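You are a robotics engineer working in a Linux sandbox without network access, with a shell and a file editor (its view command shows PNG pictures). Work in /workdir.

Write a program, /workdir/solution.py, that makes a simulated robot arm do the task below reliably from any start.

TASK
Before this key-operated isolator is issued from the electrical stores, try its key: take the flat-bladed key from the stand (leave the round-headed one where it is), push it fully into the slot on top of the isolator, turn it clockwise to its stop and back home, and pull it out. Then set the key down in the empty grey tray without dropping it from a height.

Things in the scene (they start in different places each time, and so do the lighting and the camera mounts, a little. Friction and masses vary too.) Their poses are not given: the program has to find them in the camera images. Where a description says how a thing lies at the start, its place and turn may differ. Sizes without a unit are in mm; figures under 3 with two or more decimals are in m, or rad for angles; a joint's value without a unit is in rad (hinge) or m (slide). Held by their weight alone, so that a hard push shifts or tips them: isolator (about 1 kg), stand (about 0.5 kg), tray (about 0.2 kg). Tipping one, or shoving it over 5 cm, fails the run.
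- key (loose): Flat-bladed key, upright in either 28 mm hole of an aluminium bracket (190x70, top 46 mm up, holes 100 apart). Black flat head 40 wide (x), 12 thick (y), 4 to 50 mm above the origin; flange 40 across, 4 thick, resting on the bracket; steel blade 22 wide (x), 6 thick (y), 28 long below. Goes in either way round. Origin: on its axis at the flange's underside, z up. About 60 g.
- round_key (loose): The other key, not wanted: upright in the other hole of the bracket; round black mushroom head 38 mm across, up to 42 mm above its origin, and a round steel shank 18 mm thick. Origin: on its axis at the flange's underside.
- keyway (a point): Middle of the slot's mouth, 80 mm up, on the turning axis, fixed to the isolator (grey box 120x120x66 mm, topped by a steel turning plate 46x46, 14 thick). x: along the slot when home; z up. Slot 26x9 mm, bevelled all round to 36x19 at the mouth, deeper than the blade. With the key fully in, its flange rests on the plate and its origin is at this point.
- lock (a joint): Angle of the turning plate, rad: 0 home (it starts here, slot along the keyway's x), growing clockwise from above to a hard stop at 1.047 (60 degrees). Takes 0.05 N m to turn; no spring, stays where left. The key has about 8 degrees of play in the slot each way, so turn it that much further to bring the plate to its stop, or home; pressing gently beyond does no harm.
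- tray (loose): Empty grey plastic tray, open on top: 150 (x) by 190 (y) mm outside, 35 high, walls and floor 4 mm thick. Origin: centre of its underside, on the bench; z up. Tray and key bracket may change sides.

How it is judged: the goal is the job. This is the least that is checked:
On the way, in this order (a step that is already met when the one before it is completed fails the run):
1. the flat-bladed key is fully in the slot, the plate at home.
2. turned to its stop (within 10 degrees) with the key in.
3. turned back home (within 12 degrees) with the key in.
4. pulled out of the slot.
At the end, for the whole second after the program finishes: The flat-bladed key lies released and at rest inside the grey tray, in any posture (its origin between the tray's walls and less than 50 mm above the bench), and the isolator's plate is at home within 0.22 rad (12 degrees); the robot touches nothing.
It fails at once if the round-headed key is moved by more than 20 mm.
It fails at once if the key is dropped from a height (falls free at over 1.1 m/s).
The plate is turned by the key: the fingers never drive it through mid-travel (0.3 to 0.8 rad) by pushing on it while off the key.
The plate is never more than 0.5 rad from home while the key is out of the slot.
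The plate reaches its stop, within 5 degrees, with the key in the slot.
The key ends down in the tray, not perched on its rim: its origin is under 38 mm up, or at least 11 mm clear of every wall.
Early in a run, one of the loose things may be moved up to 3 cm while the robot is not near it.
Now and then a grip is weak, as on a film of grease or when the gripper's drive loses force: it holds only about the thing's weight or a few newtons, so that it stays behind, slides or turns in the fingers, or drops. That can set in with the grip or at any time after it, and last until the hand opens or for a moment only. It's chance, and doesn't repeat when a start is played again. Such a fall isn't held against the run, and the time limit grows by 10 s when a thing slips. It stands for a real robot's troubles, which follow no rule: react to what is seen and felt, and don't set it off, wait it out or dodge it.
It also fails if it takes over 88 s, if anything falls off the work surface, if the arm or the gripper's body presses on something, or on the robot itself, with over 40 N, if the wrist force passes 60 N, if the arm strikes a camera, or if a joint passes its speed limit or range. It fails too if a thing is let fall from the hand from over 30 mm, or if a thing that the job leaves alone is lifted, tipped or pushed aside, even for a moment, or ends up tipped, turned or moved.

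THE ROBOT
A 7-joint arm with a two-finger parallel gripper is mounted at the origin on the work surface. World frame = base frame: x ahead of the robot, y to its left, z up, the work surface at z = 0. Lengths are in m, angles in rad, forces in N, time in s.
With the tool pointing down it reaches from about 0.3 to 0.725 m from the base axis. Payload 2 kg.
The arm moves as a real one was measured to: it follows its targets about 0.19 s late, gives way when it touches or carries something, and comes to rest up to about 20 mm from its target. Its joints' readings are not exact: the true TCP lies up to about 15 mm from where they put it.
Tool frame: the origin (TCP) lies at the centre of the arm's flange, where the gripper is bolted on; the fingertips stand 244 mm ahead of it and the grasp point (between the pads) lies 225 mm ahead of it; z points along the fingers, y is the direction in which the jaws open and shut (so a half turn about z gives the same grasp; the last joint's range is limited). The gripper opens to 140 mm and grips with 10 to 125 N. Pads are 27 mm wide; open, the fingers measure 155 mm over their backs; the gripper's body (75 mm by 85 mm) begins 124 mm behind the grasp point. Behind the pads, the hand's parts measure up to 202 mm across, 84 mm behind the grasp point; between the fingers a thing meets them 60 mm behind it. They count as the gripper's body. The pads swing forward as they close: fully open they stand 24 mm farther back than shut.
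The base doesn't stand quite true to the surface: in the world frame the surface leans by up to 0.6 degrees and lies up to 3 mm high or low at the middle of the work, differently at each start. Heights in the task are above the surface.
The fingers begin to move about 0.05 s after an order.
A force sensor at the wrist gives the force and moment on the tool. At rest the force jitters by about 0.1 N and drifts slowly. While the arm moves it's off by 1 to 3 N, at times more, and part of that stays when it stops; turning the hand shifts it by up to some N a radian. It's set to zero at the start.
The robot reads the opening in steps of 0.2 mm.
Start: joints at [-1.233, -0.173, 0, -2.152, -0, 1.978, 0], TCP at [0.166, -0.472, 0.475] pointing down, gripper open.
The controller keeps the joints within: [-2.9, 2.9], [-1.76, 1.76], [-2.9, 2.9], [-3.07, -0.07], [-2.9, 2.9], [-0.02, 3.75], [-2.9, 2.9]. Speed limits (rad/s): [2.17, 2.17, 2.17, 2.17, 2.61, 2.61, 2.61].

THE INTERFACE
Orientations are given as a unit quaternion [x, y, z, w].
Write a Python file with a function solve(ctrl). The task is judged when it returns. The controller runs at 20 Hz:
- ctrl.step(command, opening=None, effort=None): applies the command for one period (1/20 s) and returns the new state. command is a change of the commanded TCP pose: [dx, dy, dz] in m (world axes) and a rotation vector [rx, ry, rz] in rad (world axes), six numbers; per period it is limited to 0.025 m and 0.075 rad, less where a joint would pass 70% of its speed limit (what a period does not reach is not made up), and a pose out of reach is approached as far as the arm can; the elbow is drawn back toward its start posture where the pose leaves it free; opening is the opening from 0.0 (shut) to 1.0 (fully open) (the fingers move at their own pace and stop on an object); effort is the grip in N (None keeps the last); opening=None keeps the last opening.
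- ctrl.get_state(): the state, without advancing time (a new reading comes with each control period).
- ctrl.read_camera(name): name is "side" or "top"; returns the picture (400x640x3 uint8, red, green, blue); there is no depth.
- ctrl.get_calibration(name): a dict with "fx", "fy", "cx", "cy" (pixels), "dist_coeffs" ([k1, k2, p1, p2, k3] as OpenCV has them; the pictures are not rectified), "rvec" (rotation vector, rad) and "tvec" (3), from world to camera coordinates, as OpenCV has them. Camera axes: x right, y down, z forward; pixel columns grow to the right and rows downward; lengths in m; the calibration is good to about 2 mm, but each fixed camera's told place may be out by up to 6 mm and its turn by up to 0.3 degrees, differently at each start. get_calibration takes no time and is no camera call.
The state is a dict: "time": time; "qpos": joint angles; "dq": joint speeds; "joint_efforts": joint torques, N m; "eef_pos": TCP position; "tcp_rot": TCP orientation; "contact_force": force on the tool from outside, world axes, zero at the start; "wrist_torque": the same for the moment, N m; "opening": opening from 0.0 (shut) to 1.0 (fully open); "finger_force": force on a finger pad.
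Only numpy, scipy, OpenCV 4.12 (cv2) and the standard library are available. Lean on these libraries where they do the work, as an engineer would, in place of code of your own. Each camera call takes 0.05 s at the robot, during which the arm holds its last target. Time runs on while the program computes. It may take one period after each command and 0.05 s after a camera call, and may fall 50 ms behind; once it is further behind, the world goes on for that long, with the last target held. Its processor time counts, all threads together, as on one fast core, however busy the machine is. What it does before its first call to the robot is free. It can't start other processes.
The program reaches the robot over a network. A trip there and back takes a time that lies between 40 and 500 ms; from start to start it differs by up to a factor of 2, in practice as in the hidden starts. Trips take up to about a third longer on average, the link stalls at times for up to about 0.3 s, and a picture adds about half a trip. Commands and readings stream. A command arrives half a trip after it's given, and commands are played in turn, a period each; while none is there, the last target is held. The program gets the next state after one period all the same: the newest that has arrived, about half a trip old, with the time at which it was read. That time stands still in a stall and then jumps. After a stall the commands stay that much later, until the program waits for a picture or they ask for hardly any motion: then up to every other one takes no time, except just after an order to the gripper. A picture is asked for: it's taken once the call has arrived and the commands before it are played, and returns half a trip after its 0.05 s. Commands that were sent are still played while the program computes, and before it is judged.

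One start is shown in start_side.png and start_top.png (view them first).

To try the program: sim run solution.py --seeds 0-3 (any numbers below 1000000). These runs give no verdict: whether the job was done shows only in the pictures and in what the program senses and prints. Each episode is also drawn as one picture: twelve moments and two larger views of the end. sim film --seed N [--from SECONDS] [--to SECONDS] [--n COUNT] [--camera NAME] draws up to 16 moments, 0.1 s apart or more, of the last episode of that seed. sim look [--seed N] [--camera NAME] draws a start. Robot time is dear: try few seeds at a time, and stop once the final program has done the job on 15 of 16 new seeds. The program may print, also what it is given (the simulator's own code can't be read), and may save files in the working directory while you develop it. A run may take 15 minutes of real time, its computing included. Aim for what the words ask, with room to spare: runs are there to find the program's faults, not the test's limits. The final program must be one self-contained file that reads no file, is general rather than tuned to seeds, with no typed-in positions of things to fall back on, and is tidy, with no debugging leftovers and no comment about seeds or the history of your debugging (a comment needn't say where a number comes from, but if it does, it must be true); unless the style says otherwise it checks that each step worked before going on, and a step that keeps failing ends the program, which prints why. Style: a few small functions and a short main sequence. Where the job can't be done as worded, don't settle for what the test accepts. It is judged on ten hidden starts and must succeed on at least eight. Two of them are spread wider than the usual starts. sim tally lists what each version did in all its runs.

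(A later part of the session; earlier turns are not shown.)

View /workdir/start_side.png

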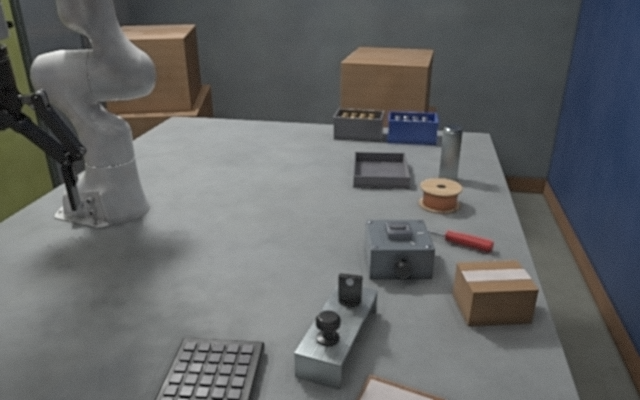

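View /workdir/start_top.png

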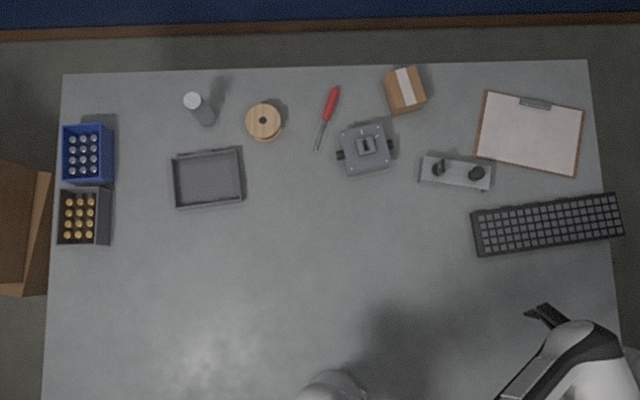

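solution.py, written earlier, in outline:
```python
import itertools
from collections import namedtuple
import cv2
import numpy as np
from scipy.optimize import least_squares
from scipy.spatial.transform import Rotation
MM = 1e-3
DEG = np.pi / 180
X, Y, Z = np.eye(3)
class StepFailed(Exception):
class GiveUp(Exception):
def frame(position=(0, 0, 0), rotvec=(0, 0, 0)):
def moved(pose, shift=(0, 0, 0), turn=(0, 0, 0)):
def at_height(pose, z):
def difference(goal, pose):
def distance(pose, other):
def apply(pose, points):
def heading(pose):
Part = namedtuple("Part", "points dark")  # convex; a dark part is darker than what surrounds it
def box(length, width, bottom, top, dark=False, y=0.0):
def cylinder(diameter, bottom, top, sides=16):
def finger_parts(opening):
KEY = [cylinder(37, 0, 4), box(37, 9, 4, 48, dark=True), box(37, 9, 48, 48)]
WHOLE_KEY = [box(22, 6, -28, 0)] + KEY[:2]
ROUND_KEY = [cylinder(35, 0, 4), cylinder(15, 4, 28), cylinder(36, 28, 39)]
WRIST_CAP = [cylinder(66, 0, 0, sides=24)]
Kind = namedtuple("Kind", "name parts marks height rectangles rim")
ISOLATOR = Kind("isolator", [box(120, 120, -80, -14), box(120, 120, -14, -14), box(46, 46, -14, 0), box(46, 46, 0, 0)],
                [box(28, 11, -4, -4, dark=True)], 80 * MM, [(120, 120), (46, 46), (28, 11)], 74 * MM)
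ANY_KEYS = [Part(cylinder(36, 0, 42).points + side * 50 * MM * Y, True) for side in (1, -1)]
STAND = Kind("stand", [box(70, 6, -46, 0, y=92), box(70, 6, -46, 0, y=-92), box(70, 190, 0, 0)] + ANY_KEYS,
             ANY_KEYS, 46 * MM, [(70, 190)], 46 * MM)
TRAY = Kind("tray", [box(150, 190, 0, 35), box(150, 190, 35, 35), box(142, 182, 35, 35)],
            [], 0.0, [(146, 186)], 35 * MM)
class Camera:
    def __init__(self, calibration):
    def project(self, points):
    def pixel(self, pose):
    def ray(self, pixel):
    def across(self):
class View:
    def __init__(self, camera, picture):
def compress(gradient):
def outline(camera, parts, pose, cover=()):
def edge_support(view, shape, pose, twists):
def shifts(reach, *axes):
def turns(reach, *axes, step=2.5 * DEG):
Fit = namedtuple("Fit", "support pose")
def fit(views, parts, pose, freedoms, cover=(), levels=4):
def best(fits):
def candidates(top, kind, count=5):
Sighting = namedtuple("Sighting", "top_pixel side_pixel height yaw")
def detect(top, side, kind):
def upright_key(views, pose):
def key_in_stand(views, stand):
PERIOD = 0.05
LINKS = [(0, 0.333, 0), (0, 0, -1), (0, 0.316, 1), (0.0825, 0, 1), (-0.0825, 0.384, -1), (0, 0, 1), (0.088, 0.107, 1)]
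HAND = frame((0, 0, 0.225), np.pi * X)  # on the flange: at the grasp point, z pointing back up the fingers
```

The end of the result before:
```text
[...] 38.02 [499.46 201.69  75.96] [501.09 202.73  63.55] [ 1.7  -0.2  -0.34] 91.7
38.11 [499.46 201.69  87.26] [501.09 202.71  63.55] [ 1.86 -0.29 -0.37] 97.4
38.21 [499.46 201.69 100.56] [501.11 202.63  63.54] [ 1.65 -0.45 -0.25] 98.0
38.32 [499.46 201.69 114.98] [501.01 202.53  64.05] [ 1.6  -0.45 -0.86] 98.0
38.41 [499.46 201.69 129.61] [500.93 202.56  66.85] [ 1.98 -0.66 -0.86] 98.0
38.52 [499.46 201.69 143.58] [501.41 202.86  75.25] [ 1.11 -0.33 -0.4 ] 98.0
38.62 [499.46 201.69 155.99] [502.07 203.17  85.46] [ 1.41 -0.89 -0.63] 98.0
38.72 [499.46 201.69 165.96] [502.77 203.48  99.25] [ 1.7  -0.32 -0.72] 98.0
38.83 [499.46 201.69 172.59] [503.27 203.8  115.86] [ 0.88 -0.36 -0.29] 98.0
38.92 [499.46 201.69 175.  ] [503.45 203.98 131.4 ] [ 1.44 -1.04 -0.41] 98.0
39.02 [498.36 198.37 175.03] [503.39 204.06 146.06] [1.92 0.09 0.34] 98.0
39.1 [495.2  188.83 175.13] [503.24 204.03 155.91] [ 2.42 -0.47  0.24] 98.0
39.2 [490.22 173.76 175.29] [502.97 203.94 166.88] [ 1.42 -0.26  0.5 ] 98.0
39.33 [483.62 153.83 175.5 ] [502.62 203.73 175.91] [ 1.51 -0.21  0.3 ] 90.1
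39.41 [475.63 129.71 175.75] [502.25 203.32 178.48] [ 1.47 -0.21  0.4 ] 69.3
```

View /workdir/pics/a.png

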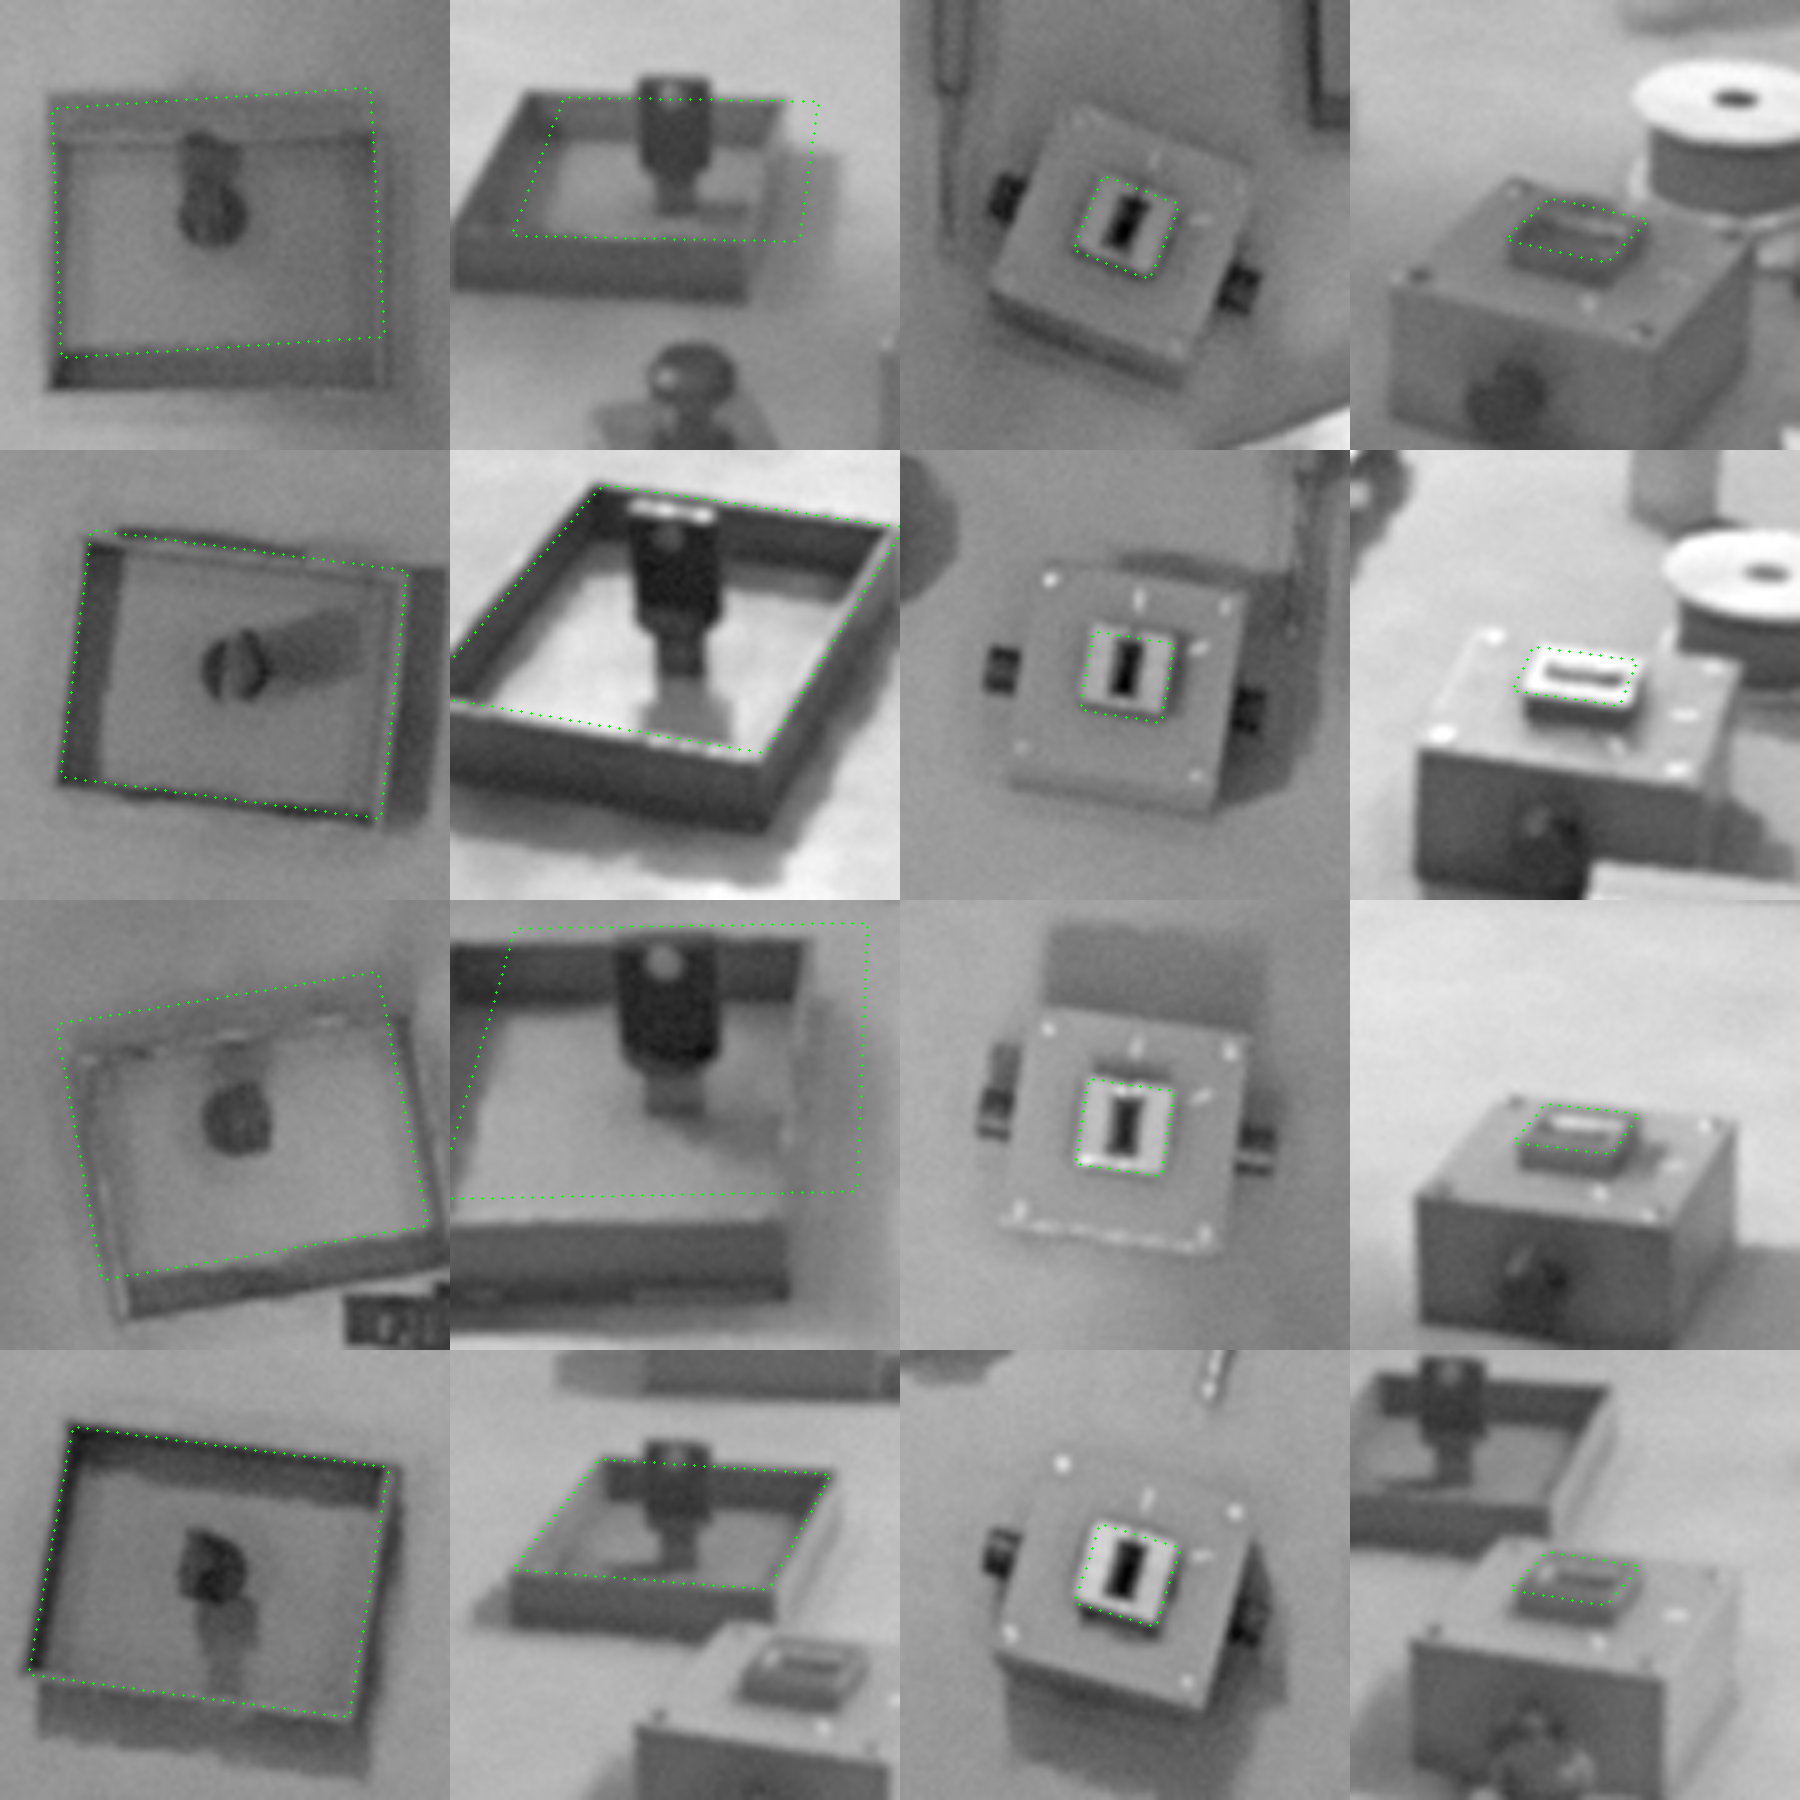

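```bash
cd /workdir; cat > ik.py <<'E'
from solution import *
np.set_printoptions(suppress=True,linewidth=200,precision=2)
Q0=np.array([-1.233,-.173,0,-2.152,0,1.978,0])
def run(poses,q):
    lo=q.copy();hi=q.copy();cur=hand_frame(q);vm=0
    for g in poses:
        w=difference(g,cur);n=int(max(np.linalg.norm(w[:3])/.25,np.linalg.norm(w[3:])/.7,.5)*20)
        for u in np.linspace(0,1,n+1)[1:]:
            p=w*u*u*(3-2*u);t=moved(cur,p[:3],p[3:])@np.linalg.inv(HAND);qo=q.copy()
            for _ in range(3):
                L=link_frames(q);J=np.vstack([np.cross(L[STEERED,:3,2],L[-1,:3,3]-L[STEERED,:3,3]).T,L[STEERED,:3,2].T])
                q[STEERED]+=np.linalg.solve(J,difference(t,L[-1]))
            lo=np.minimum(lo,q);hi=np.maximum(hi,q);vm=max(vm,np.abs(q-qo).max()*20)
        cur=g
    return lo,hi,round(vm,2)
az=np.arctan2(-.48,.17)
for hd in (1,-1):
  for sg in (1,-1):
   for iso,yaw in (((.45,0),.4),((.45,0),-.4),((.7,0),.4),((.7,0),-.4)):
    h=frame((.17,-.48,.025),(az+hd*np.pi/2)*Z)
    a=h@frame(rotvec=sg*50*DEG*Y);b=at_height(h,.175)@frame(rotvec=-sg*57*DEG*Y)
    c=frame((*iso,.11),(yaw+hd*np.pi/2)*Z)@frame(rotvec=-sg*57*DEG*Y)
    print(hd,sg,iso,yaw,*run([at_height(h,.175),h,a,at_height(a,.175),b,at_height(c,.16),c,frame((*iso,.175),yaw*Z)],Q0.copy()))
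E
python3 ik.py
```

```text
1 1 (0.45, 0) 0.4 [-1.72 -0.27  0.   -2.5  -0.85  1.44 -2.65] [ 0.    0.51  0.   -1.84  0.83  2.55  0.  ] 1.55
1 1 (0.45, 0) -0.4 [-1.72 -0.43  0.   -2.8  -0.85  1.65 -2.57] [-0.    0.5   0.   -2.01  1.17  2.59  0.4 ] 2.39
1 1 (0.7, 0) 0.4 [-472.69 -508.01    0.   -868.62 -470.21  -49.96 -140.98] [ -0.32   8.85   0.    14.36   1.39 239.69  73.86] 10809.38
1 1 (0.7, 0) -0.4 [-1.72 -0.17  0.   -2.37 -0.85  1.65 -2.45] [-0.    0.6   0.   -1.44  1.17  2.55  0.4 ] 2.14
1 -1 (0.45, 0) 0.4 [-1.68 -0.26  0.   -2.58 -1.12  1.65 -2.57] [ 0.58  0.5   0.   -2.01  0.85  2.55  0.  ] 1.51
1 -1 (0.45, 0) -0.4 [-1.68 -0.26  0.   -2.44 -0.83  1.44 -2.57] [ 0.44  0.51  0.   -1.84  0.85  2.55  0.4 ] 1.51
1 -1 (0.7, 0) 0.4 [-1.68 -0.17  0.   -2.37 -1.16  1.65 -2.57] [ 0.36  0.64  0.   -1.32  0.85  2.55  0.  ] 1.51
1 -1 (0.7, 0) -0.4 [-1428.15  -114.64     0.    -333.85 -1857.63  -282.04  -170.03] [  60.94  172.1     0.      0.49 1564.04    2.75 2282.49] 63025.68
-1 1 (0.45, 0) 0.4 [-1.68 -0.43  0.   -2.8  -1.17  1.65 -0.4 ] [ 0.58  0.5   0.   -2.01  0.85  2.59  2.57] 2.39
-1 1 (0.45, 0) -0.4 [-1.68 -0.27  0.   -2.5  -0.83  1.44  0.  ] [ 0.44  0.51  0.   -1.84  0.85  2.55  2.65] 1.55
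-1 1 (0.7, 0) 0.4 [-1.68 -0.17  0.   -2.37 -1.17  1.65 -0.4 ] [ 0.36  0.6   0.   -1.44  0.85  2.55  2.47] 2.14
-1 1 (0.7, 0) -0.4 [-2915.86  -878.       0.   -2103.29   -27.25   -54.97     0.  ] [   0.36  482.11    0.    621.33 2685.89 1552.91 2364.68] 54179.86
-1 -1 (0.45, 0) 0.4 [-1.72 -0.26  0.   -2.44 -0.85  1.44 -0.4 ] [-0.    0.51  0.   -1.84  0.83  2.55  2.57] 1.51
-1 -1 (0.45, 0) -0.4 [-1.72 -0.26  0.   -2.59 -0.85  1.65  0.  ] [ 0.    0.5   0.   -2.01  1.12  2.55  2.57] 1.51
-1 -1 (0.7, 0) 0.4 [-776.61  -90.74    0.   -137.38 -606.17 -269.07    0.  ] [ -0.32 124.75   0.   176.74   1.39   2.55 276.71] 6837.04
-1 -1 (0.7, 0) -0.4 [-1.72 -0.17  0.   -2.37 -0.85  1.65  0.  ] [ 0.    0.64  0.   -1.32  1.16  2.55  2.57] 1.51
```

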